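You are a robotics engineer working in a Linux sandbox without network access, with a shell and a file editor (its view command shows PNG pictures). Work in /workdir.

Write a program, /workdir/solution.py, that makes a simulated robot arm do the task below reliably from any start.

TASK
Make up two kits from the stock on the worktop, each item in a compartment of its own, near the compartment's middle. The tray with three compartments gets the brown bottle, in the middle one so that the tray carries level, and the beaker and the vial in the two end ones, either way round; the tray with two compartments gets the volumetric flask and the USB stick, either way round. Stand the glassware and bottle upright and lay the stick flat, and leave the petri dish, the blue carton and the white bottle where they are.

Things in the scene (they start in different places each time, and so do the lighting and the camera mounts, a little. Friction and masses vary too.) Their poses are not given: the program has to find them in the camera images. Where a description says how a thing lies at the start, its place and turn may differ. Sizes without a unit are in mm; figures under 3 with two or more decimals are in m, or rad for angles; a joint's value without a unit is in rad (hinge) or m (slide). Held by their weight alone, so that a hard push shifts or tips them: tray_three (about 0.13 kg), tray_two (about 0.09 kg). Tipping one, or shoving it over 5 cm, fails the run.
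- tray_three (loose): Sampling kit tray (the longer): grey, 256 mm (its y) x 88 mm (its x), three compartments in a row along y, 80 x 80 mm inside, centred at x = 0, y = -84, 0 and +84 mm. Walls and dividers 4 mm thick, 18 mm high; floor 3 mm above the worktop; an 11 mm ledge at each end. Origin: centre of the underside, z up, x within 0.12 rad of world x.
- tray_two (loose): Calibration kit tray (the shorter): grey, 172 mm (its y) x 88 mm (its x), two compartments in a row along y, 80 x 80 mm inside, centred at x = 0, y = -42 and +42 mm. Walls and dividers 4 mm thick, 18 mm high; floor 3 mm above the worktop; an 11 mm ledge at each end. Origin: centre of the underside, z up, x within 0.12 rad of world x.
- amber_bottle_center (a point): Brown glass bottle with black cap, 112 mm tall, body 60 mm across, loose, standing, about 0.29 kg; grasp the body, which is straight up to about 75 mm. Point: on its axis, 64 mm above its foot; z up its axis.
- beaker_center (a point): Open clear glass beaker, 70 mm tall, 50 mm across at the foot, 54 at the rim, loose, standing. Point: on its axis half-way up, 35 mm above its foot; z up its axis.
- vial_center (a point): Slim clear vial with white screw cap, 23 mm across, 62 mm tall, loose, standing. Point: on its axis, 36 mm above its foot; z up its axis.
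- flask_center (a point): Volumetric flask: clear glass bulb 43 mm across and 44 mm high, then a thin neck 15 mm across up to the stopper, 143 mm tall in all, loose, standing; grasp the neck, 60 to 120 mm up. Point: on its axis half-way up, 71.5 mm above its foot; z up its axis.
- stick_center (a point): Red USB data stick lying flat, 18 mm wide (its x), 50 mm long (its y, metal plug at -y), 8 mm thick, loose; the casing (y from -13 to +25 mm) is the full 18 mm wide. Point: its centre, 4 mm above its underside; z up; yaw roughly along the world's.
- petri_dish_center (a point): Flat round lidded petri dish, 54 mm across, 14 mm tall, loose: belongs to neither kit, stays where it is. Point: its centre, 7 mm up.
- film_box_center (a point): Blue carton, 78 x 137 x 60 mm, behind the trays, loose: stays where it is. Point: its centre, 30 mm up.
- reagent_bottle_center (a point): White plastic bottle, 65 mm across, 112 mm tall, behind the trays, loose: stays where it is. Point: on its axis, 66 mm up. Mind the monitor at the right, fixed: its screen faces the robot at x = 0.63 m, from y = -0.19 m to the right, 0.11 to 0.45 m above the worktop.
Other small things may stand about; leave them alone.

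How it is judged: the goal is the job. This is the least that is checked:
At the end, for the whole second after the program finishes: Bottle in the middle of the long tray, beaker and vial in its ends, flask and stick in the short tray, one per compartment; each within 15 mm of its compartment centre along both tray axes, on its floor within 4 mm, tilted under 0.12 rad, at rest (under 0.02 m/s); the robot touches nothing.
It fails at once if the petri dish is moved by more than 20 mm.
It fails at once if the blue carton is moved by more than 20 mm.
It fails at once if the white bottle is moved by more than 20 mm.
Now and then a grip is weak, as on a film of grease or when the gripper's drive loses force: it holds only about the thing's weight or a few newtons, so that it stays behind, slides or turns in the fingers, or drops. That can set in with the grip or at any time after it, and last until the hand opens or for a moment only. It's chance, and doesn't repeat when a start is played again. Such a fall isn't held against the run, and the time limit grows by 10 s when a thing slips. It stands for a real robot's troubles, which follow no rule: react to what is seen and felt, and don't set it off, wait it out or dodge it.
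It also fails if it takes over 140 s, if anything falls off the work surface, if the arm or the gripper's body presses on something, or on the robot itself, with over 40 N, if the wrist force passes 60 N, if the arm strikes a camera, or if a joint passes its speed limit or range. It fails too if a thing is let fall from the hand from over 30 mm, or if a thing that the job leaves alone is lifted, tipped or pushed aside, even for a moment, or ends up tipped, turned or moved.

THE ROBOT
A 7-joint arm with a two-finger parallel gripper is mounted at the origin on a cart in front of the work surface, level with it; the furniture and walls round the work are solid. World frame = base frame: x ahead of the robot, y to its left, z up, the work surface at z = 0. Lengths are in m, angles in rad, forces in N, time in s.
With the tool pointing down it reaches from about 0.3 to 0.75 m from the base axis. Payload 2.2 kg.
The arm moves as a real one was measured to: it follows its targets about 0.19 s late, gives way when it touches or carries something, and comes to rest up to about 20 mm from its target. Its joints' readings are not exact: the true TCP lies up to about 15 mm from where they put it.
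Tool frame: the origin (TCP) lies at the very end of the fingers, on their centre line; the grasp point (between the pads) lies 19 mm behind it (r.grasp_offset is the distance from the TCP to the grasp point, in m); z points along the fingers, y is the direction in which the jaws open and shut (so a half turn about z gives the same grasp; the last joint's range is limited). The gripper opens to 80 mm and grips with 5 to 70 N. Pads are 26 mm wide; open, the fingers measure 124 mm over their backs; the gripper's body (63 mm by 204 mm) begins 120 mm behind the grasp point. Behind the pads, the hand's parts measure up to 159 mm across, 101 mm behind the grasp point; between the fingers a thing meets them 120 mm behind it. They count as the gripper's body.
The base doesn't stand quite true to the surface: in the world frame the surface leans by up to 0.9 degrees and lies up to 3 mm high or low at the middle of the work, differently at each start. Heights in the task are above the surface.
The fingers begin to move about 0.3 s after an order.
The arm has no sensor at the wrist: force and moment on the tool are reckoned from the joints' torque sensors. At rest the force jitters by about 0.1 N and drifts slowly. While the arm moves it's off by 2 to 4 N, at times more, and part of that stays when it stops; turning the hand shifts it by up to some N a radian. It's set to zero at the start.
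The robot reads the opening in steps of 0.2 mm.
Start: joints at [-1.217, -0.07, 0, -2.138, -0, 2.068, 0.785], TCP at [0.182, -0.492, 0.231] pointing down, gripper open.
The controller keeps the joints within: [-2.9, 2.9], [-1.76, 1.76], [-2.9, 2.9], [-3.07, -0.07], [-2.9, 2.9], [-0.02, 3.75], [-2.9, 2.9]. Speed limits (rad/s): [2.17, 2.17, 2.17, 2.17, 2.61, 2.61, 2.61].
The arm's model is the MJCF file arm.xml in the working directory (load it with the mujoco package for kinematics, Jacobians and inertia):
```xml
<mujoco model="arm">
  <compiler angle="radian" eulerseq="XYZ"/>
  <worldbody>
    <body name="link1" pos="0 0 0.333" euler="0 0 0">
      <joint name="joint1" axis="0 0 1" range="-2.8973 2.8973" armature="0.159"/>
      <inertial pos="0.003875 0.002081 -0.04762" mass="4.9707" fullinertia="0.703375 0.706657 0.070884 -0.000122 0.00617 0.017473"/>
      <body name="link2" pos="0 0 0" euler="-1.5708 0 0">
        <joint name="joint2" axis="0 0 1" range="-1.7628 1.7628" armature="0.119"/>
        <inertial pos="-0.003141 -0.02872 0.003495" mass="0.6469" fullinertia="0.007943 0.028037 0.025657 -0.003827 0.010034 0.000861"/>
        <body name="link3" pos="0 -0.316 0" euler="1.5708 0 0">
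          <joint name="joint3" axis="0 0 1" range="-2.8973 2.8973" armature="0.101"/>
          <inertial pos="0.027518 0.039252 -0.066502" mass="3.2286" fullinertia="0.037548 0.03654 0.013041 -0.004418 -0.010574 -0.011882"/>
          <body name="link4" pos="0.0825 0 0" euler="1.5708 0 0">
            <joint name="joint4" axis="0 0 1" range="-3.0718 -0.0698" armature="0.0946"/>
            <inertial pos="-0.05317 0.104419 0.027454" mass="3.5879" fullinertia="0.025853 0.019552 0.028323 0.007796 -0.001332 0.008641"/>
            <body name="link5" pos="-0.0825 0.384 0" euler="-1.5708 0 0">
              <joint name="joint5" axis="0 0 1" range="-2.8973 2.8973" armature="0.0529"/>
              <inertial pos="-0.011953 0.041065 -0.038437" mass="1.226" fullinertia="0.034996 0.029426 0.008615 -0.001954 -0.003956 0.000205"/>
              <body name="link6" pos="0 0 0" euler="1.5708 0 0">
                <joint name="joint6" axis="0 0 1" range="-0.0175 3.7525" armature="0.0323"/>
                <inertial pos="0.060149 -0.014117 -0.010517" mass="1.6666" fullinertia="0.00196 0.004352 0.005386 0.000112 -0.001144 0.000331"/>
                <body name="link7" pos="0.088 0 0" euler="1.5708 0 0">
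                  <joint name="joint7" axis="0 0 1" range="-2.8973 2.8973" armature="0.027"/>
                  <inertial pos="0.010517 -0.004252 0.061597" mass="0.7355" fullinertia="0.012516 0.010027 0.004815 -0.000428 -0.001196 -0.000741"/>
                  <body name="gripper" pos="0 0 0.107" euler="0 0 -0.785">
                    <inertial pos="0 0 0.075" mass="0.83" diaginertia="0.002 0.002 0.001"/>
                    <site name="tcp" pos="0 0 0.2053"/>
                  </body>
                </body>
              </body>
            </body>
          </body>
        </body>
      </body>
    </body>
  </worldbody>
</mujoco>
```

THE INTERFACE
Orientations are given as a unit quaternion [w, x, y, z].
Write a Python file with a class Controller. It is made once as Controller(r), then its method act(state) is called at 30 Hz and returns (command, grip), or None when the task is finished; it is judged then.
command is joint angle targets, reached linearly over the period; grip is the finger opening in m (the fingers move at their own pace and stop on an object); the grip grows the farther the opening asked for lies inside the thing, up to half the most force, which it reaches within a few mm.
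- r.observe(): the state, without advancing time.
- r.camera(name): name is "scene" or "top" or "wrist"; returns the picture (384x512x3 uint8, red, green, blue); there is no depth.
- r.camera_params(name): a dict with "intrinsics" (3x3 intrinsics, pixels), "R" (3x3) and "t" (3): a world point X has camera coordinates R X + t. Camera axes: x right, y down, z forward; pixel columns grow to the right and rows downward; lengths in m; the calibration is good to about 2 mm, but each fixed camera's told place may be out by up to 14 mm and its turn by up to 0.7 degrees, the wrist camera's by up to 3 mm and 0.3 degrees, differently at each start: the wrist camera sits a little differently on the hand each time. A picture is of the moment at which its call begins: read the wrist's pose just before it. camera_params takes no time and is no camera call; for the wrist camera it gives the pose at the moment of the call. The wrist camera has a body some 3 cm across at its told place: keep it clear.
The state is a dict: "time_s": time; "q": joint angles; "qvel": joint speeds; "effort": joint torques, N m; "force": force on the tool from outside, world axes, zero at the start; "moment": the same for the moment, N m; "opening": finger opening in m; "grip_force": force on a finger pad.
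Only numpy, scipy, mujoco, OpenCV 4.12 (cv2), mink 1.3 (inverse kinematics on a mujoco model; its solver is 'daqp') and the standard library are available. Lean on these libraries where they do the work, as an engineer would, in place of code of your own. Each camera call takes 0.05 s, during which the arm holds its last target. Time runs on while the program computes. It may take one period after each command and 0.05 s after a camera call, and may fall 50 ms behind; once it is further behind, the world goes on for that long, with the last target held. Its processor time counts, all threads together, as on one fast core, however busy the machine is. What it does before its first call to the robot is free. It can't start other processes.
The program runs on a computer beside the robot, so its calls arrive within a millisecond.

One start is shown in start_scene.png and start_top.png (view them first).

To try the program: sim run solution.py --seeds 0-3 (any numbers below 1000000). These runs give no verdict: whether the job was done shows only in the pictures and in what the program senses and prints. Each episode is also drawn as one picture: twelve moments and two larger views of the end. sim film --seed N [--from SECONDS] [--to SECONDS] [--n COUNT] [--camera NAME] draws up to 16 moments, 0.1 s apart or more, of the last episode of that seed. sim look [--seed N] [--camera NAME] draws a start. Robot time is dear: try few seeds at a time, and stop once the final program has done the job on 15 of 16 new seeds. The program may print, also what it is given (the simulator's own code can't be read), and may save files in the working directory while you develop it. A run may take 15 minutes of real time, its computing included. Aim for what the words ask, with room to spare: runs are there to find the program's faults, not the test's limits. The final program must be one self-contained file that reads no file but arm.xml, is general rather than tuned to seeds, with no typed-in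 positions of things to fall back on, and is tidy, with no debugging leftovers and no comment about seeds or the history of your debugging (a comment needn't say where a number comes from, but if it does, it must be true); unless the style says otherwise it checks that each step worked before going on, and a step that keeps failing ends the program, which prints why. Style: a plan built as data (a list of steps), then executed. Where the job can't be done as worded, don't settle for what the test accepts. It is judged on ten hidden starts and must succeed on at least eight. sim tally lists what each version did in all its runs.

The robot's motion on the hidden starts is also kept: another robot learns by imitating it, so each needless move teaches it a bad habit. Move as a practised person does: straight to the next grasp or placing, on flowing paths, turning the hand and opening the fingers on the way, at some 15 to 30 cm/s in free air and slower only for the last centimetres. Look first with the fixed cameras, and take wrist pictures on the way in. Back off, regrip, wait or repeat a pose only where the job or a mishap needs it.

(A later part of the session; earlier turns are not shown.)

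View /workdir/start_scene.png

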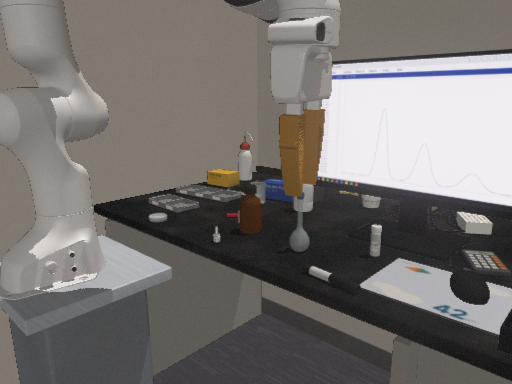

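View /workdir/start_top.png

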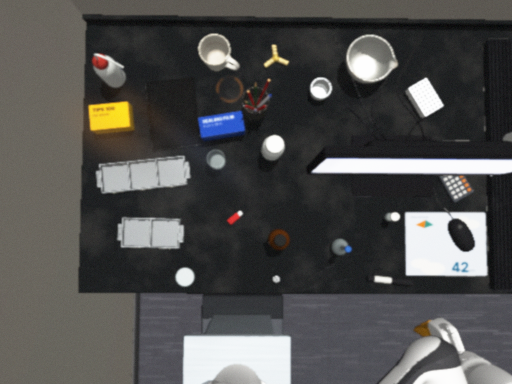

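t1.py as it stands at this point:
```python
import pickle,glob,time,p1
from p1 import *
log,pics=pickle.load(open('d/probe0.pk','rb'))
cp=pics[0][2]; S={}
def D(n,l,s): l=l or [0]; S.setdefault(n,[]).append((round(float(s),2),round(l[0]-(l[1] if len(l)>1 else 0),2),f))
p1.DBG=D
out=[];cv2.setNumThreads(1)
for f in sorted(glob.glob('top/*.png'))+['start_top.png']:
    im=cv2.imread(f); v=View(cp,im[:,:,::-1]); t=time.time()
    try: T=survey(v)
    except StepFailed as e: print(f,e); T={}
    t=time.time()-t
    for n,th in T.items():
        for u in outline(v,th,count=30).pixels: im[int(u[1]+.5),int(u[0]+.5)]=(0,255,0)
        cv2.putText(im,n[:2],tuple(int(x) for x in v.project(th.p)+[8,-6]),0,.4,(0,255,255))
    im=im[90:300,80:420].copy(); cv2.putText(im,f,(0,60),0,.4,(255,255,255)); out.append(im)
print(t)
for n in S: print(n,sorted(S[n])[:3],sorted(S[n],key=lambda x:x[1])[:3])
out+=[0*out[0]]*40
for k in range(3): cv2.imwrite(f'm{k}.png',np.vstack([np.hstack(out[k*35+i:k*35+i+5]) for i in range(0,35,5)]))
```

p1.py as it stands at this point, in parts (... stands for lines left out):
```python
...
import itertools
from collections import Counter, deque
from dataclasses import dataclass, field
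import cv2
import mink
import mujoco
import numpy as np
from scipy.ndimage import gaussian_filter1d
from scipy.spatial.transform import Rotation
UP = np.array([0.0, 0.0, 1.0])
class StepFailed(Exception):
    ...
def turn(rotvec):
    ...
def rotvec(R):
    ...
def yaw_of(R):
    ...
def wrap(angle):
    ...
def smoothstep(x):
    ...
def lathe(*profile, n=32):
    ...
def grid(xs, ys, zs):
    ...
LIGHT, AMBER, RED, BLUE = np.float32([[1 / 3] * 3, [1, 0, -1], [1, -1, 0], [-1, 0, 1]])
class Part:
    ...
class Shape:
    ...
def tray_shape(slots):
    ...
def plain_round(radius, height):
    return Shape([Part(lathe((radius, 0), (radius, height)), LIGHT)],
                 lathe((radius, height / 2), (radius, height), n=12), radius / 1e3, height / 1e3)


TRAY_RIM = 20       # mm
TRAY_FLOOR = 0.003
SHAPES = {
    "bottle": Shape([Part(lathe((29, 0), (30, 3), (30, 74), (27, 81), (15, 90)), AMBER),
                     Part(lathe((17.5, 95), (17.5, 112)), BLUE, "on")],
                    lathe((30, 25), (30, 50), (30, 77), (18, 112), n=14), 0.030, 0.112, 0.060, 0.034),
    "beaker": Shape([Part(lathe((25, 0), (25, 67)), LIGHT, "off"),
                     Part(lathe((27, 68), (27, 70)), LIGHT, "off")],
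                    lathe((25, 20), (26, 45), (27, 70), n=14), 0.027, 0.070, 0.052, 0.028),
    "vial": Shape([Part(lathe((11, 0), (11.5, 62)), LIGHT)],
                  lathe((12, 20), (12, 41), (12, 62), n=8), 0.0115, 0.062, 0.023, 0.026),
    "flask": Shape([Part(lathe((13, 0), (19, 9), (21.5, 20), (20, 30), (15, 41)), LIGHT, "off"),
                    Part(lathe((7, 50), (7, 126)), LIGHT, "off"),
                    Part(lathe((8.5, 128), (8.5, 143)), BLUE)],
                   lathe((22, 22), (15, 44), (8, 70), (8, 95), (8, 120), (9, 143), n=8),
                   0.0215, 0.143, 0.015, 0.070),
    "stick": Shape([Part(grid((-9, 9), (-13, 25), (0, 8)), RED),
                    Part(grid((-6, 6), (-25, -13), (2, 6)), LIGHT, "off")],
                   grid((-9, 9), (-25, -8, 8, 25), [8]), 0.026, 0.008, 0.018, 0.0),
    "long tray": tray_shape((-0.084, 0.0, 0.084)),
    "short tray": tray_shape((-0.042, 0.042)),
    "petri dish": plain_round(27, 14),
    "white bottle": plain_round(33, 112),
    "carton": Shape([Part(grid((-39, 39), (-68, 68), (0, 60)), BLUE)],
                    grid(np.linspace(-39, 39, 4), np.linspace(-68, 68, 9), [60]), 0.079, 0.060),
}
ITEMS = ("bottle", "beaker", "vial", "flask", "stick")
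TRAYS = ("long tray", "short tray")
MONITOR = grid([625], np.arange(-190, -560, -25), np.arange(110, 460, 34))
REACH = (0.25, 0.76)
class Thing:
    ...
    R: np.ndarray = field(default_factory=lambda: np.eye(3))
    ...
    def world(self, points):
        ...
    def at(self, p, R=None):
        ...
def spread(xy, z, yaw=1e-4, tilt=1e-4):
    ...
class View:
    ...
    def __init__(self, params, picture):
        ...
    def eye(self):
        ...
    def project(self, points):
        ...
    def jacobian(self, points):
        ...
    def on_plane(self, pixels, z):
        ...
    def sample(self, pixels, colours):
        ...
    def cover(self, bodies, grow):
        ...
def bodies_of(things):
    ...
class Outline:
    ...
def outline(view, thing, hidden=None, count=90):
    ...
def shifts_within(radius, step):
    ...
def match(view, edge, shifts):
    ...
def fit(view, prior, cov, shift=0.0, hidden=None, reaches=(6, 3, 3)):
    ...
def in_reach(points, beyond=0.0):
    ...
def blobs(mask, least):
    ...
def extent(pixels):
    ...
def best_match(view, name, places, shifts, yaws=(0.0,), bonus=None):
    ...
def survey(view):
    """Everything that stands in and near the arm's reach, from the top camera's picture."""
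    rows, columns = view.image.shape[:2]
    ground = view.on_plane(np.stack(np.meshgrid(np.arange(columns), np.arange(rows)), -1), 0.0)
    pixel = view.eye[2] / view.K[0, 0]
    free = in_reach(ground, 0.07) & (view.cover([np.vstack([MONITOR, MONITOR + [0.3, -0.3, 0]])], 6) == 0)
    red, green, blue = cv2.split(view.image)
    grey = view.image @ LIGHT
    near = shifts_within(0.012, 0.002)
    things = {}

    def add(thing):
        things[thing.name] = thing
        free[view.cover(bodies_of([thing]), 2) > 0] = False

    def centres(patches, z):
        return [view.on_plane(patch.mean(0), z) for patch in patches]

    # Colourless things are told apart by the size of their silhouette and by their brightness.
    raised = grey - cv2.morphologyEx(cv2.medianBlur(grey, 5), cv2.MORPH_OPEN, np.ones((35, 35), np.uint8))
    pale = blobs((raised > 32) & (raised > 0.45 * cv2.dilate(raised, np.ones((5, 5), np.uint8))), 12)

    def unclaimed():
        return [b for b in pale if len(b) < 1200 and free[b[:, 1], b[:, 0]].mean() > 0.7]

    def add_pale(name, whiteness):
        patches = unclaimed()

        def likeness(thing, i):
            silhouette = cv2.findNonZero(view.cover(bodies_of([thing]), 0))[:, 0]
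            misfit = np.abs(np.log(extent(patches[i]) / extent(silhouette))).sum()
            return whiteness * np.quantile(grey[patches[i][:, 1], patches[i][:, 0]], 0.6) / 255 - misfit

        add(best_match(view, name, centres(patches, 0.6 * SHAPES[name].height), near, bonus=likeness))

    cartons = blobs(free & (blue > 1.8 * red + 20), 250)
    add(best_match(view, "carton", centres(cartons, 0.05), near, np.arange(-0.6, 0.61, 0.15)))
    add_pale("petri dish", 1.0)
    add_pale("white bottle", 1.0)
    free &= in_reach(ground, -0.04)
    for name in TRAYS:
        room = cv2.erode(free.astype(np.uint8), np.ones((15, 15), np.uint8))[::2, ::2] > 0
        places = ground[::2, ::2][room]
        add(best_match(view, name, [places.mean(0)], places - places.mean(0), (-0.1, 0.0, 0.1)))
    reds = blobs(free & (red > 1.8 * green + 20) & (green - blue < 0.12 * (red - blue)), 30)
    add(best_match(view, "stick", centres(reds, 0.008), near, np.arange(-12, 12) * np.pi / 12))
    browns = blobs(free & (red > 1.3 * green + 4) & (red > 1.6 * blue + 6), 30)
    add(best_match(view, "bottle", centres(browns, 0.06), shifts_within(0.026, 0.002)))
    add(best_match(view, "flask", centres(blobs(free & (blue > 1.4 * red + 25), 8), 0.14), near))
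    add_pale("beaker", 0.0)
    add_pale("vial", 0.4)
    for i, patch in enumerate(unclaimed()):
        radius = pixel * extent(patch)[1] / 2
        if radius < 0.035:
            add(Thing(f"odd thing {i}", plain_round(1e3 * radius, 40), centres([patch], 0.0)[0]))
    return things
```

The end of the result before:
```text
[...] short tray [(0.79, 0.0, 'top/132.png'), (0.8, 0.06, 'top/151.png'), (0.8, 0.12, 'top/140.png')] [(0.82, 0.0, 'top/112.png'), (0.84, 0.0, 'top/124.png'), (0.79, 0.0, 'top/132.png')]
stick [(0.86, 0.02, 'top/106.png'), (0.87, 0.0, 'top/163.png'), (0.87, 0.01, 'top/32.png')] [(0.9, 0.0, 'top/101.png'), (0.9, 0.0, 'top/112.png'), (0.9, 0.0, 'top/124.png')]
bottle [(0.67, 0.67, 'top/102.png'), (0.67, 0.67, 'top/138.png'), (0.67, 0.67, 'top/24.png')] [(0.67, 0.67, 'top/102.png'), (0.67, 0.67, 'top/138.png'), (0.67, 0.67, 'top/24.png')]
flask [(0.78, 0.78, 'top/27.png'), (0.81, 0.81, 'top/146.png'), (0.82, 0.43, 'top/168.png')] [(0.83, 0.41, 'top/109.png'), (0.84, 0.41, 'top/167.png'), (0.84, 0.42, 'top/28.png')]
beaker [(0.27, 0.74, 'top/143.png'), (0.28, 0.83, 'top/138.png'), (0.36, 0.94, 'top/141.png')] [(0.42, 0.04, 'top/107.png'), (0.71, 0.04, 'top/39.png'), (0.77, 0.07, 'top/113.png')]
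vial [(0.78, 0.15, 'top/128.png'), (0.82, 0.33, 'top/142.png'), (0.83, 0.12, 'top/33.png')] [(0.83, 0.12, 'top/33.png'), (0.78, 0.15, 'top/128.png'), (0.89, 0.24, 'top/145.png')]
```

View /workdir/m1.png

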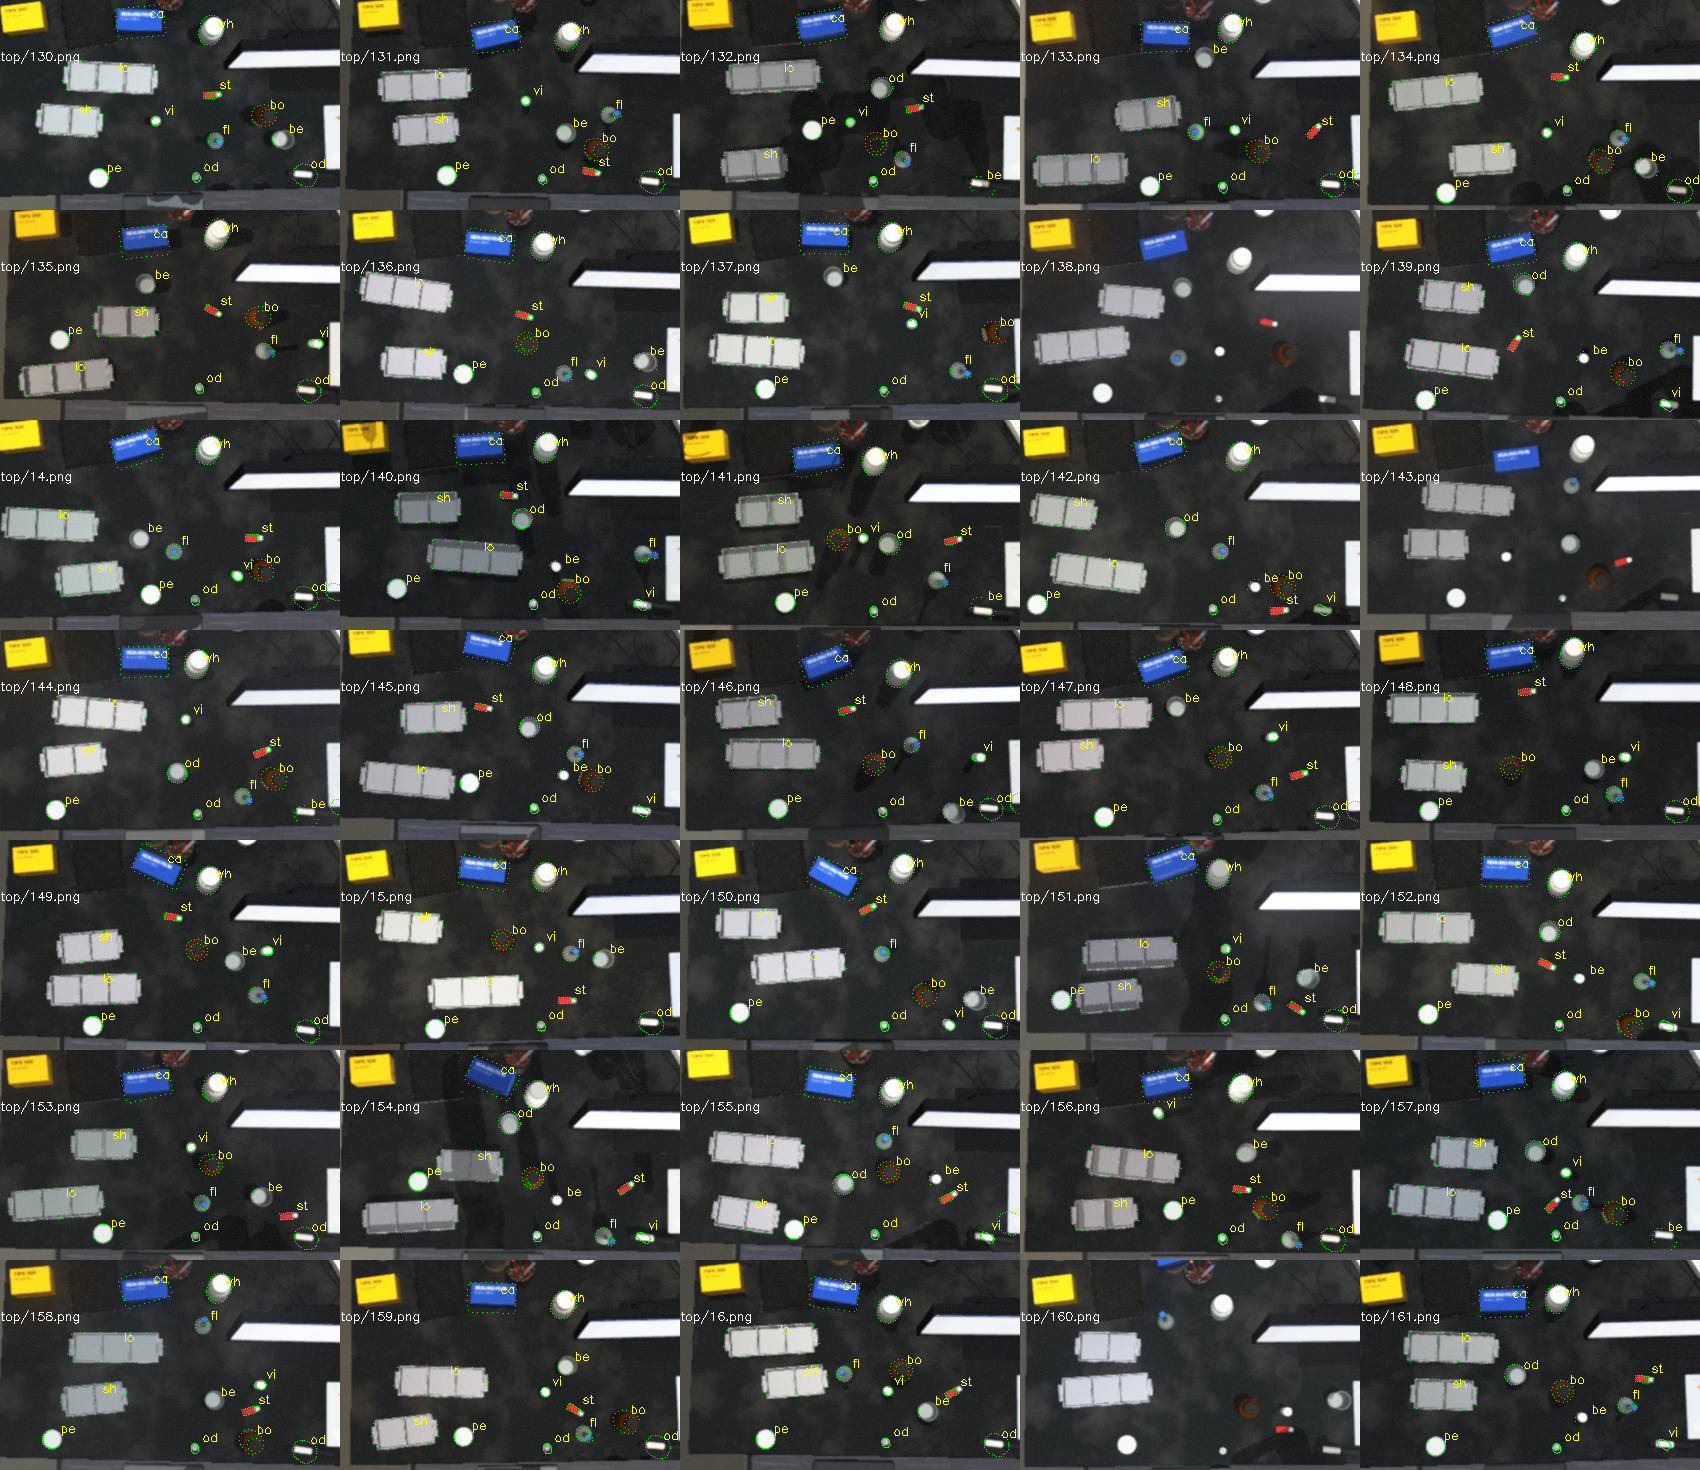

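```bash
cd /workdir; python - <<'E'
s=open('p1.py').read()
s=s.replace('Part(lathe((27, 68), (27, 70)), LIGHT, "off")','Part(lathe((27, 68), (27, 70)), LIGHT)')
s=s.replace('cartons = blobs(free & (blue','cartons = blobs(in_reach(ground, 0.25) & (blue')
s=s.replace('''    def add_pale(name, whiteness):
        patches = unclaimed()
''','''    def add_pale(name, whiteness, beyond=-0.04):
        patches = [b for b in unclaimed() if in_reach(view.on_plane(b.mean(0), 0.0), beyond)]
''').replace('add_pale("white bottle", 1.0)','add_pale("white bottle", 1.0, 0.07)').replace("free = in_reach(ground, 0.07)","free = in_reach(ground, 0.1)")
s=s.replace('''misfit = np.abs(np.log(extent(patches[i]) / extent(silhouette))).sum()''','''width, length = np.log(extent(patches[i]) / extent(silhouette))
            misfit = abs(width) + abs(length) + abs(width - length)''')
open('p1.py','w').write(s)
E
python t1.py
cat > p2.py <<'E'


# ---------------------------------------------------------------- the hand's clearance

FULL_OPENING = 0.08
DOWN = np.diag([1.0, -1.0, -1.0])


def pointing_down(yaw):
    return turn(np.multiply.outer(yaw, UP)) @ DOWN


def hand_boxes(opening):
    """Low and high corners, in the tool frame, of the hand's half at y > 0; the finger comes first."""
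    y = opening / 2
    return np.array([[[-0.013, y, -0.020], [0.013, y + 0.016, 0.0]],
                     [[-0.013, y, -0.040], [0.013, y + 0.023, -0.020]],
                     [[-0.015, y, -0.070], [0.015, y + 0.034, -0.040]],
                     [[-0.018, y, -0.139], [0.018, y + 0.040, -0.070]],
                     [[-0.032, -0.1, -0.210], [0.032, 0.102, -0.139]],      # body
                     [[0.030, -0.03, -0.210], [0.097, 0.030, -0.163]],      # camera
                     [[-0.060, -0.06, -0.400], [0.060, 0.060, -0.210]]])    # wrist


def finger_bodies(p, R, opening):
    return [(np.array(list(itertools.product(*box.T))) * [1, side, 1]) @ R.T + p
            for box in hand_boxes(opening)[:4] for side in (1, -1)]


def gaps(ps, Rs, opening, points, held=None):
    """Distance from the hand, and the thing held in its frame, at each pose to each point."""
    local = ((points - ps[:, None]) @ Rs).astype(np.float32)
    coordinates = local[..., 0], np.abs(local[..., 1]), local[..., 2]
    squared = np.inf
    for low, high in hand_boxes(opening).astype(np.float32):
        squared = np.minimum(squared, sum((c - c.clip(a, b)) ** 2 for c, a, b in zip(coordinates, low, high)))
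    if held is not None:
        x, y, z = np.moveaxis((local - held.p) @ held.R, -1, 0)
        squared = np.minimum(squared, np.maximum(np.hypot(x, y) - held.shape.radius, 0) ** 2
                             + (z - z.clip(0, held.shape.height)) ** 2)
    return np.sqrt(squared)


def skins(things):
    return np.vstack([MONITOR] + [t.world(t.shape.skin) for t in things])


# ---------------------------------------------------------------- the plan

KITS = {"bottle": ("long tray", (1,)), "beaker": ("long tray", (0, 2)), "vial": ("long tray", (0, 2)),
        "flask": ("short tray", (0, 1)), "stick": ("short tray", (0, 1))}


@dataclass
class Step:
    action: str             # the Controller's method
    item: str = ""
    R: np.ndarray = None    # the hand's orientation
    slot: int = None

    def __str__(self):
        return f"{self.action} {self.item}".strip()


def approach_opening(shape):
    return min(shape.width + 0.024, FULL_OPENING)


def release_opening(shape):
    return shape.width + (0.018 if shape.tip_height else 0.011)


def grasp_place(thing):
    """Where the TCP goes to take the thing."""
    return thing.world([0, 0.004 if thing.name == "stick" else 0, thing.shape.tip_height])


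def slot_centre(things, item, slot):
    tray = things[KITS[item][0]]
    return tray.world([0, tray.shape.slots[slot], TRAY_FLOOR])


class Station:
    """A place to pick or put something, with the hand's possible turns there and what each costs."""

    def __init__(self, p, yaws, opening, fixed):
        twist = wrap(yaws - np.arctan2(p[1], p[0]))
        usable = np.abs(twist) < 1.9
        self.p, self.opening, self.yaws = p, opening, np.arctan2(p[1], p[0]) + twist[usable]
        self.Rs = pointing_down(self.yaws)
        self.base_cost = 0.08 * twist[usable] ** 2 + self.crowding(fixed)
        self.neighbours = {}

    def crowding(self, points):
        gap = gaps(np.tile(self.p, (len(self.Rs), 1)), self.Rs, self.opening, points).min(1)
        return 4 * np.maximum(1 - gap / 0.03, 0) ** 2 + 40 * np.maximum(1 - gap / 0.008, 0)

    def cost(self, others):
        for other in others:
            if other not in self.neighbours:
                self.neighbours[other] = self.crowding(other.world(other.shape.skin))
        return self.base_cost + sum(self.neighbours[other] for other in others)


def make_plan(things, placed, p, R):
    """The list of steps for the items not yet placed.

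    Order, compartments and hand turns are chosen together, for short travel and room round the hand.
    """
    todo = [item for item in ITEMS if item not in placed]
    fixed = skins(t for t in things.values() if t.name not in todo)
    any_yaw, quarter_turns = np.arange(24) * np.pi / 12, np.arange(4) * np.pi / 2
    picks, puts, stowed = {}, {}, {}
    for item in todo:
        thing, (tray, slots) = things[item], KITS[item]
        yaws = yaw_of(thing.R) + quarter_turns[1::2] if item == "stick" else any_yaw
        picks[item] = Station(grasp_place(thing), yaws, approach_opening(thing.shape), fixed)
        for slot in slots:
            stowed[item, slot] = thing.at(slot_centre(things, item, slot), things[tray].R)
            yaws = yaw_of(things[tray].R) + quarter_turns if item == "stick" else any_yaw
            puts[item, slot] = Station(stowed[item, slot].p + thing.shape.tip_height * UP, yaws,
                                       release_opening(thing.shape), fixed)

    def extend(routes, station, others, action, item, slot=None):
        """For each of the station's turns, the cheapest of the routes (cost, place, yaw, steps) led on to it."""
        costs, places, yaws, steps = zip(*routes)
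        turning = np.abs(np.subtract.outer(yaws, station.yaws))
        travel = np.linalg.norm(np.array(places) - station.p, axis=1)[:, None] / SPEED
        total = (np.array(costs)[:, None] + np.maximum(travel, turning / TURN_SPEED) + 0.3 * turning
                 + station.cost(others))
        return [(total[i, j], station.p, station.yaws[j], steps[i] + [Step(action, item, station.Rs[j], slot)])
                for j, i in enumerate(total.argmin(0))]

    stages = {frozenset(placed.items()): [(0.0, p, yaw_of(R), [])]}
    for _ in todo:
        following = {}
        for stage, routes in stages.items():
            done = dict(stage)
            taken = {(KITS[item][0], slot) for item, slot in stage}
            for item in (item for item in todo if item not in done):
                others = [stowed[o, done[o]] if o in done else things[o] for o in todo if o != item]
                holding = extend(routes, picks[item], others, "pick", item)
                for slot in KITS[item][1]:
                    if (KITS[item][0], slot) not in taken:
                        following.setdefault(stage | {(item, slot)}, []).extend(
                            extend(holding, puts[item, slot], others, "place", item, slot))
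        stages = following
    return min(itertools.chain(*stages.values()), key=lambda route: route[0])[3] + [Step("withdraw")]


# ---------------------------------------------------------------- paths

SPEED, TURN_SPEED, CREEP = 0.28, 1.4, 0.03
ACCELERATION = 0.9
MARGIN = 0.025


class Arch:
    """A path that rises, crosses and comes down again, with rounded corners and the turn made on the way."""

    def __init__(self, start, goal, rise, fall, heights):
        (a, Ra), (b, Rb) = start, goal
        top_a, top_b = np.append(a[:2], heights[0]), np.append(b[:2], heights[1])
        span = np.linalg.norm(b[:2] - a[:2])
        corner = (top_b - top_a) * min(0.5, 0.09 / max(span, 1e-6))
        u = np.linspace(0, 1, 14)[:, None]

        def bend(first, middle, last):
            return (1 - u) ** 2 * first + 2 * u * (1 - u) * middle + u ** 2 * last

        points = np.vstack([a, bend(np.append(a[:2], max(a[2] + rise, heights[0] - 0.07)), top_a, top_a + corner),
                            bend(top_b - corner, top_b, np.append(b[:2], max(b[2] + fall, heights[1] - 0.07))), b])
        arc = np.append(0, np.cumsum(np.linalg.norm(np.diff(points, axis=0), axis=1) + 1e-6))
        self.s = np.linspace(0, arc[-1], 161)
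        self.ps = np.stack([np.interp(self.s, arc, c) for c in points.T], 1)
        crossing = (self.s - arc[1]) / (arc[-2] - arc[1])
        self.progress = (smoothstep(crossing) + crossing.clip(0, 1)) / 2
        self.Ra, self.yaw = Ra, yaw_of(Rb) - yaw_of(Ra)
        self.tilt = rotvec(turn(-self.yaw * UP) @ Rb @ Ra.T)
        self.times = None

    def orientation(self, progress):
        return (turn(np.multiply.outer(progress * self.yaw, UP)) @ turn(np.multiply.outer(progress, self.tilt))
                @ self.Ra)

    def pace(self, creep):
        """Times the path: brisk in free air, slower towards the end, creeping over the last `creep` metres."""
        ds, left = self.s[1], self.s[-1] - self.s
        curvature = np.linalg.norm(gaussian_filter1d(np.gradient(np.gradient(self.ps, ds, axis=0), ds, axis=0),
                                                     3, axis=0), axis=1)
        turning = np.gradient(self.progress, ds) * (abs(self.yaw) + 1.5 * np.linalg.norm(self.tilt))
        v = np.minimum.reduce([np.sqrt(1.5 * ACCELERATION / (curvature + 1e-6)), TURN_SPEED / (turning + 1e-6),
                               np.minimum(CREEP + 4.0 * np.maximum(left - creep, 0), SPEED)])
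        v[0] = v[-1] = 0.0
        v = np.sqrt((v ** 2 + 2 * ACCELERATION * np.abs(self.s[:, None] - self.s)).min(1))
        self.times = np.append(0, np.cumsum(2 * ds / (v[1:] + v[:-1])))

    def at(self, t):
        """Place, orientation, share of the crossing done, and distance left."""
        progress = np.interp(t, self.times, self.progress)
        return (np.array([np.interp(t, self.times, c) for c in self.ps.T]), self.orientation(progress),
                progress, self.s[-1] - np.interp(t, self.times, self.s))


def lowest_arch(start, goal, rise, fall, opening, points, held):
    """The lowest arch that keeps the margin from the points, as far as its ends allow."""
    ends = np.array([start[0], goal[0]])
    points = points[((points > ends.min(0) - 0.15) & (points < ends.max(0) + 0.15))[:, :2].all(1)]

    def clear(heights):
        arch = Arch(start, goal, rise, fall, heights)
        ps, progress = arch.ps[::4], arch.progress[::4]
        gap = gaps(ps, arch.orientation(progress), opening, points, held)
        aside = np.linalg.norm(ps[:, None, :2] - ends[:, :2], axis=2)
        needed = np.minimum(gap[progress == 0].min(0) + 0.4 * aside[:, :1],
                            gap[progress == 1].min(0) + 0.4 * aside[:, 1:])
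        return (gap > np.minimum(needed, MARGIN) - 0.002).all()

    lowest = ends[:, 2] + [rise + 0.025, fall + 0.025]
    level = lowest.min()
    while level < 0.32 and not clear(np.maximum(lowest, level)):
        level += 0.02
    heights = np.maximum(lowest, level)
    for lower in 0.025 * np.eye(2):
        while (heights - lower >= lowest).all() and clear(heights - lower):
            heights = heights - lower
    return Arch(start, goal, rise, fall, heights)


# ---------------------------------------------------------------- the arm

PERIOD, LAG = 1 / 30, 0.19
FRICTION = np.array([0.010, 0.016, 0.006, 0.018, 0.010, 0.020, 0.015])     # as joint error, rad


class Arm:
    """Turns hand poses into joint targets, making up for the arm's friction and sag."""

    def __init__(self, state):
        model = mujoco.MjModel.from_xml_path("arm.xml")
        self.wanted, self.measured = mink.Configuration(model), mink.Configuration(model)
        self.hand = mink.FrameTask("tcp", "site", position_cost=1.0, orientation_cost=0.5)
        self.elbow = mink.PostureTask(model, cost=[0, 0, 0.01, 0, 0, 0, 0])
        self.elbow.set_target(np.zeros(7))
        self.limits = [mink.ConfigurationLimit(model, min_distance_from_limits=0.06)]
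        self.wanted.update(np.array(state["q"]))
        self.aim = self.pose(state["q"])
        self.history = deque([(state["time_s"], self.wanted.q)], maxlen=15)
        self.trim, self.drag = np.zeros(7), np.zeros(7)

    def pose(self, q):
        self.measured.update(np.array(q))
        site = self.measured.data.site("tcp")
        return site.xpos.copy(), site.xmat.reshape(3, 3).copy()

    def solve(self, configuration, p, R, rounds):
        self.hand.set_target(mink.SE3.from_rotation_and_translation(mink.SO3.from_matrix(R), p))
        for _ in range(rounds):
            configuration.integrate_inplace(mink.solve_ik(configuration, [self.hand, self.elbow], 1.0, "daqp",
                                                          damping=1e-4, limits=self.limits), 1.0)
        return configuration.q

    def command(self, state, p, R, due, gain):
        """Joint targets for the pose that is due at the given time; `gain` is the trim's, per second."""
        last_time, last_q = self.history[-1]
        dt = max(due - last_time, PERIOD / 2)
        speed = (self.solve(self.wanted, p, R, 2) - last_q) / dt
        speed /= max(1.0, np.abs(speed).max() / 1.9)
        self.wanted.update(last_q + speed * dt)
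        self.aim = p, R
        self.history.append((last_time + dt, self.wanted.q))
        times, qs = zip(*self.history)
        expected = np.array([np.interp(state["time_s"] - LAG, times, q) for q in np.transpose(qs)])
        self.trim = np.clip(self.trim + gain * min(dt, 0.06) * (expected - state["q"]), -0.06, 0.06)
        self.drag += 0.5 * (FRICTION * np.tanh(speed / 0.03) - self.drag)
        return self.wanted.q + self.trim + self.drag
E
cat > p3.py <<'E'


# ---------------------------------------------------------------- execution

CAMERA_TIME = 0.05
PICTURE_INTERVAL = 0.33
ATTEMPTS = 4


class Controller:
    def __init__(self, r):
        cv2.setNumThreads(1)
        self.r = r
        self.state = self.arm = None
        self.things = {}
        self.placed = {}        # item: compartment
        self.held = None        # the thing in the hand, posed in the tool frame
        self.grip = FULL_OPENING
        self.program = self.run()

    def act(self, state):
        self.state = state
        return next(self.program, None)

    def run(self):
        self.arm = Arm(self.state)
        self.things = survey(self.picture("top"))
        self.state = self.r.observe()
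        plan = make_plan(self.things, self.placed, *self.arm.aim)
        LOG("plan", [(str(s), s.slot, round(yaw_of(s.R), 2)) for s in plan[:-1]])
        self.state = self.r.observe()
        while plan:
            step = plan.pop(0)
            LOG("step", str(step))
            try:
                yield from getattr(self, step.action)(step)
            except StepFailed as failure:
                print(f"{step} failed: {failure}")
                yield from self.hold(1.0)
                return

    # ---- sensing

    @property
    def now(self):
        return self.state["time_s"]

    @property
    def hand(self):
        return self.arm.pose(self.state["q"])

    def picture(self, camera):
        self.state = self.r.observe()
        return View(self.r.camera_params(camera), self.r.camera(camera))

    def register(self, view, fingers):
        """Shifts the whole layout from where the top camera put it to where the wrist camera sees it."""
        hidden = view.cover(fingers, 6)
        edges = [outline(view, self.things[name], hidden, 40) for name in ITEMS + TRAYS]
        edges = [edge for edge in edges if edge.share > 0.8]
        if edges:
            shifts = shifts_within(0.045, 0.003)
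            scores = np.mean([match(view, edge, shifts) for edge in edges], 0)
            LOG("register", len(edges), scores.max(), shifts[scores.argmax()])
            if scores.max() > 0.4:
                for thing in self.things.values():
                    thing.p = thing.p + shifts[scores.argmax()]
                return True
        return False

    def look(self):
        """Takes a wrist picture and refines the pose of each item and tray that it shows well."""
        view = self.picture("wrist")
        p, R = self.hand
        in_hand = finger_bodies(p, R, self.state["opening"])
        if all(t.seen_from is None for t in self.things.values()) and not self.register(view, in_hand):
            return
        if self.held:
            in_hand += bodies_of([self.held.at(p + R @ self.held.p, R @ self.held.R)])
        for name in ITEMS + TRAYS:
            thing = self.things.get(name)
            if thing is None or name in self.placed:
                continue
            nearer = [t for t in self.things.values() if t is not thing and t.shape.height > 0.03
                      and np.linalg.norm(t.p - view.eye) < np.linalg.norm(thing.p - view.eye) + thing.shape.radius]
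            hidden = view.cover(in_hand + bodies_of(nearer), 4)
            edge = outline(view, thing, hidden, 40)
            if edge.share < (0.35 if name in TRAYS else 0.55):
                continue
            turns = name in TRAYS or name == "stick"
            if thing.seen_from is None:
                cov, radius = spread(0.008, 0.008, 0.1 if turns else 1e-4), 0.018
            else:
                moved = np.linalg.norm(view.eye - thing.seen_from)
                cov, radius = thing.cov + spread(0.0003 + 0.012 * moved, 0.0002 + 0.012 * moved,
                                                 0.01 if turns else 1e-4), 0.009
            shifts = shifts_within(radius, 0.0018)
            seen, quality = fit(view, thing, cov, shifts[match(view, edge, shifts).argmax()], hidden)
            LOG("fit", name, round(edge.share, 2), round(quality, 2), seen.p * 1e3, yaw_of(seen.R), draw=(view, seen, hidden))
            if quality > 0.6:
                seen.seen_from = view.eye
                self.things[name] = seen

    # ---- moving

    def order(self, p, R, lead=0.0, gain=3.0):
        return self.arm.command(self.state, p, R, self.now + PERIOD + lead, gain), self.grip

    def hold(self, seconds, until=lambda: False, gain=0.0):
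        end = self.now + seconds
        while self.now < end and not until():
            yield self.order(*self.arm.aim, gain=gain)

    def travel(self, goal, rise, fall, opening=None, press=0.0):
        """Moves in an arch to goal(), which is asked anew as wrist pictures come in.

        With `press` the hand creeps up to that far below the goal; the result says if it met something.
        """
        planned_p, planned_R = goal()
        arch = lowest_arch(self.arm.aim, (planned_p - press * UP, planned_R), rise, fall + press,
                           max(opening or 0.0, self.state["opening"]), skins(self.things.values()), self.held)
        arch.pace(press + 0.004 if press else 0.0)
        self.state = self.r.observe()
        LOG("arch", arch.s[-1], arch.times[-1], arch.ps[:, 2].max())
        correction = np.zeros((2, 6))
        pushes = deque(maxlen=12)
        clock, last_tick, next_picture = 0.0, self.now, 0.45
        while clock < arch.times[-1] + (LAG if press else 0.0):
            dt, last_tick = min(self.now - last_tick, 0.1), self.now
            clock += dt
            snap = next_picture <= clock and arch.at(clock)[3] > press + 0.008
            lead = CAMERA_TIME / 2 if snap else 0.0
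            p, R, progress, left = arch.at(clock + PERIOD + lead)
            goal_p, goal_R = goal()
            change = progress * np.append(goal_p - planned_p, rotvec(goal_R @ planned_R.T))
            correction += min(12 * dt, 0.8) * (np.array([change, correction[0]]) - correction)
            if opening and progress > 0:
                self.grip = opening
            if self.held and self.state["opening"] < 0.5 * self.held.shape.width:
                raise StepFailed("it slipped out of the fingers")
            pushes.append(self.state["force"][2])
            if press and left < press + 0.003 and pushes[-1] - np.median(pushes) > 4.0:
                LOG("touch", (self.hand[0] - goal_p) * 1e3)
                return True
            yield self.order(p + correction[1, :3], turn(correction[1, 3:]) @ R, lead)
            if snap:
                self.look()
                self.state = self.r.observe()
                next_picture = clock + PICTURE_INTERVAL
        LOG("end", (self.hand[0] - goal_p) * 1e3)
        return False

    def ease(self, lift):
        """Takes the pressure off after a touch."""
        p, R = self.arm.aim
        self.arm.aim = np.append(p[:2], self.hand[0][2] + lift), R

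    def way_out(self):
        """How far the fingers must rise to be free of what stands between them."""
        p = self.arm.aim[0]
        tops = [t.p[2] + t.shape.height for t in self.things.values()
                if np.linalg.norm(t.p[:2] - p[:2]) < t.shape.radius]
        return max(max(tops, default=0.0) - p[2], 0.0)

    # ---- the steps

    def pick(self, step):
        first = self.things[step.item]
        shape = first.shape

        def goal():
            thing = self.things[step.item]
            return grasp_place(thing), thing.R @ first.R.T @ R

        R = step.R
        if step.item == "stick":
            R = pointing_down(yaw_of(R) + wrap(2 * (yaw_of(first.R) + np.pi / 2 - yaw_of(R))) / 2)
        touched = yield from self.travel(goal, self.way_out(), max(shape.height - shape.tip_height + 0.005, 0.03),
                                         approach_opening(shape), 0.0 if shape.tip_height else 0.01)
        if touched:
            self.ease(0.001)
        self.grip = max(shape.width - 0.015, 0.0)
        yield from self.hold(1.2, lambda: self.state["grip_force"] > 15, 0.0 if touched else 3.0)
        LOG("grasp", (self.hand[0] - goal()[0]) * 1e3, rotvec(self.hand[1] @ goal()[1].T), self.state["opening"], self.state["grip_force"])
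        if abs(self.state["opening"] - shape.width) > 0.007:
            raise StepFailed(f"the fingers closed to {1e3 * self.state['opening']:.0f} mm")
        thing, (p, R) = self.things.pop(step.item), self.hand
        self.held = thing.at(R.T @ (thing.p - p) * [1, 0, 1], R.T @ thing.R)

    def place(self, step):
        shape = self.held.shape

        def goal():
            axis = step.R @ self.held.R[:, 2]
            R = turn(np.cross(axis, UP)) @ step.R
            return slot_centre(self.things, step.item, step.slot) - R @ self.held.p, R

        touched = yield from self.travel(goal, 0.01, 0.025, press=0.012)
        self.ease(0.0)
        self.grip = release_opening(shape)
        gripped = self.state["opening"]
        yield from self.hold(1.0, lambda: self.state["opening"] > gripped + 0.003)
        p, R = self.hand
        self.things[step.item] = self.held.at(p + R @ self.held.p, R @ self.held.R)
        self.placed[step.item], self.held = step.slot, None

    def withdraw(self, step):
        p, R = self.arm.aim
        rise = self.way_out()
        yield from self.travel(lambda: (p + (rise + 0.06) * UP, R), rise, -0.025)
        yield from self.hold(0.3)
E
cat > dev.py <<'E'

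import pickle,os,time
np.set_printoptions(precision=3,suppress=True,linewidth=200,legacy='1.25')
L=dict(ticks=[],pics=[],ev=[],draw=[]); C=[None]
def DBG(*a): pass
def LOG(*a,draw=None):
    L['ev'].append('%.2f '%C[0].now+' '.join(('%.3f'%x if isinstance(x,(float,np.floating)) else str(x.round(3) if isinstance(x,np.ndarray) else x)) for x in a))
    if draw: L['draw'].append((len(L['pics'])-1,outline(*draw).pixels))
_print=print
def print(*a): LOG('PRINT',*a); _print('%.1f'%C[0].now,*a)
Base=Controller
class Controller(Base):
    def __init__(s,r):
        super().__init__(r); C[0]=s; s.tag='d/run_%d.pk'%(time.time()*1000%1e9); s.saved=0
    def picture(s,c):
        r=s.r
        class P:
            def __getattr__(_,n): return getattr(r,n)
            def camera(_,n):
                cp=r.camera_params(n); im=r.camera(n); L['pics'].append((n,s.state,cp,im,None if not s.held else (s.held.name,s.held.p,s.held.R))); return im
        s.r=P(); v=super().picture(c); s.r=r; return v
    def act(s,st):
        t=time.process_time()
        try: o=super().act(st)
        except Exception: s.flush(); raise
        if o: L['ticks'].append((s.state,o[0],o[1],s.arm.history[-1],s.arm.aim,s.arm.trim,time.process_time()-t))
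        else:
            for c in('top','scene'): s.picture(c)
        if not s.saved: _print(s.tag); s.saved=1
        s.flush()
        return o
    def flush(s):
        n=getattr(s,'n',{k:0 for k in L})
        with open(s.tag,'ab') as f: pickle.dump({k:L[k][n[k]:] for k in L},f)
        s.n={k:len(L[k]) for k in L}
E
cat > lib.py <<'E'
import pickle,glob,os,numpy as np,cv2,sys
np.set_printoptions(precision=2,suppress=True,linewidth=200)
def load(f):
    L={}
    with open(f,'rb') as h:
        while 1:
            try: x=pickle.load(h)
            except EOFError: return L
            for k in x: L.setdefault(k,[]).extend(x[k])
def run(s): return load(f'd/seed{s}.pk')
def sheet(L,t0,t1,out='m.png',cols=5,w=384,step=1):
    ims=[]
    for i,p in enumerate(L['pics']):
        t=p[1]['time_s']
        if t0<=t<=t1:
            im=p[3][:,:,::-1].copy()
            for j,px in L['draw']:
                if j==i:
                    for u in px: cv2.circle(im,(int(u[0]+.5),int(u[1]+.5)),1,(0,200,0),-1)
            cv2.putText(im,'%.2f'%t,(5,25),0,.8,(255,0,255),2); ims.append(cv2.resize(im,(w,w*3//4),interpolation=cv2.INTER_AREA))
    ims=ims[::step]
    ims+=[0*ims[0]]*(-len(ims)%cols)
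    cv2.imwrite(out,np.vstack([np.hstack(ims[i:i+cols]) for i in range(0,len(ims),cols)]))
E
cat > go.sh <<'E'
cat p1.py p2.py p3.py dev.py > trial.py
sim run trial.py --seeds $1 | tee out.txt
awk '/^seed [0-9]+:/{s=$2; sub(":","",s)} /d\/run_/{system("mv "$1" d/seed"s".pk")}' out.txt
E
time bash go.sh 1; python -c "
from lib import *
L=run(1); print('\n'.join(L['ev'])); sheet(L,0,12)"
```

View /workdir/m.png

```text
0.14700102806091309
carton [(0.52, 0.02, 'top/135.png'), (0.52, 0.02, 'top/146.png'), (0.52, 0.03, 'top/37.png')] [(0.62, 0.0, 'top/11.png'), (0.57, 0.0, 'top/121.png'), (0.54, 0.0, 'top/131.png')]
petri dish [(0.92, 0.21, 'top/158.png'), (0.92, 0.23, 'top/127.png'), (0.92, 0.23, 'top/28.png')] [(0.93, 0.2, 'top/39.png'), (0.92, 0.21, 'top/158.png'), (0.93, 0.22, 'top/107.png')]
white bottle [(0.79, 1.09, 'top/125.png'), (0.81, 0.72, 'top/31.png'), (0.82, 1.34, 'top/146.png')] [(0.81, 0.72, 'top/31.png'), (0.87, 0.74, 'top/140.png'), (0.85, 0.74, 'top/145.png')]
long tray [(0.75, 0.2, 'top/27.png'), (0.76, 0.01, 'top/132.png'), (0.77, 0.1, 'top/117.png')] [(0.84, 0.0, 'top/113.png'), (0.86, 0.01, 'top/114.png'), (0.76, 0.01, 'top/132.png')]
short tray [(0.79, 0.0, 'top/132.png'), (0.8, 0.06, 'top/151.png'), (0.8, 0.12, 'top/140.png')] [(0.82, 0.0, 'top/112.png'), (0.84, 0.0, 'top/124.png'), (0.79, 0.0, 'top/132.png')]
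stick [(0.86, 0.02, 'top/106.png'), (0.87, 0.0, 'top/163.png'), (0.87, 0.01, 'top/32.png')] [(0.9, 0.0, 'top/101.png'), (0.9, 0.0, 'top/112.png'), (0.9, 0.0, 'top/124.png')]
bottle [(0.67, 0.67, 'top/102.png'), (0.67, 0.67, 'top/138.png'), (0.67, 0.67, 'top/24.png')] [(0.67, 0.67, 'top/102.png'), (0.67, 0.67, 'top/138.png'), (0.67, 0.67, 'top/24.png')]
flask [(0.78, 0.78, 'top/27.png'), (0.81, 0.81, 'top/146.png'), (0.81, 0.81, 'top/37.png')] [(0.83, 0.41, 'top/109.png'), (0.84, 0.41, 'top/167.png'), (0.84, 0.42, 'top/28.png')]
beaker [(0.71, 1.79, 'top/160.png'), (0.79, 1.76, 'top/146.png'), (0.79, 1.78, 'top/129.png')] [(0.85, 1.66, 'top/108.png'), (0.82, 1.66, 'top/153.png'), (0.83, 1.69, 'top/119.png')]
vial [(0.9, 0.89, 'top/146.png'), (0.91, 0.67, 'top/22.png'), (0.91, 0.72, 'top/151.png')] [(0.92, 0.46, 'top/158.png'), (0.92, 0.5, 'top/115.png'), (0.93, 0.51, 'top/137.png')]
seed 1: stopped at 3.59 s: the program stopped with an error, or used up its computing time (3.59 s, 0.07 s of it while the program computed)
  peaks (forces smoothed over 0.04 s; joint_speed as a share of its limit): {'wrist_N': 18.43, 'joint_speed': 0.51}
  printed:
    Traceback (most recent call last):
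      File "/workdir/trial.py", line 890, in act
        try: o=super().act(st)
               ~~~~~~~~~~~^^^^
      File "/workdir/trial.py", line 678, in act
        return next(self.program, None)
      File "/workdir/trial.py", line 691, in run
        yield from getattr(self, step.action)(step)
      File "/workdir/trial.py", line 853, in place
        touched = yield from self.travel(goal, 0.01, 0.025, press=0.012)
                  ^^^^^^^^^^^^^^^^^^^^^^^^^^^^^^^^^^^^^^^^^^^^^^^^^^^^^^
      File "/workdir/trial.py", line 802, in travel
        self.look()
        ~~~~~~~~~^^
      File "/workdir/trial.py", line 731, in look
        if all(t.seen_from is None for t in self.things.values()) and not self.register(view, in_hand):
                                                                          ~~~~~~~~~~~~~^^^^^^^^^^^^^^^
      File "/workdir/trial.py", line 714, in register
        edges = [outline(view, self.things[name], hidden, 40) for name in ITEMS + TRAYS]
                               ~~~~~~~~~~~^^^^^^
    KeyError: 'stick'
    d/run_217135322.pk
seed 1 drawn, picture: /workdir/pics/film_2_1.png
1 run
0.05 plan [('pick stick', None, 0.77), ('place stick', 0, -0.11), ('pick flask', None, -0.26), ('place flask', 1, -0.26), ('pick bottle', None, -0.26), ('place bottle', 1, -0.26), ('pick beaker', None, -0.79), ('place beaker', 0, -1.05), ('pick vial', None, -1.05), ('place vial', 2, -1.05)]
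0.12 step pick stick
0.12 arch 0.418 2.675 0.233
0.97 register 1 0.643 [ 0.006 -0.03   0.   ]
0.97 fit stick 0.650 0.960 [ 467.523 -403.324   -2.596] -0.789
1.32 fit stick 1.000 0.960 [ 466.846 -404.473   -1.364] -0.789
1.68 fit stick 1.000 0.980 [ 467.185 -405.      -1.154] -0.788
2.02 fit stick 1.000 0.890 [ 467.099 -405.537   -0.952] -0.788
2.41 touch [-3.569 -5.545  5.805]
3.04 grasp [-3.073 -5.934  6.754] [-0.002  0.012  0.007] 0.015 35.004
3.04 step place stick
3.04 arch 1.115 5.161 0.301

real	0m12.488s
user	0m0.035s
sys	0m0.011s
```

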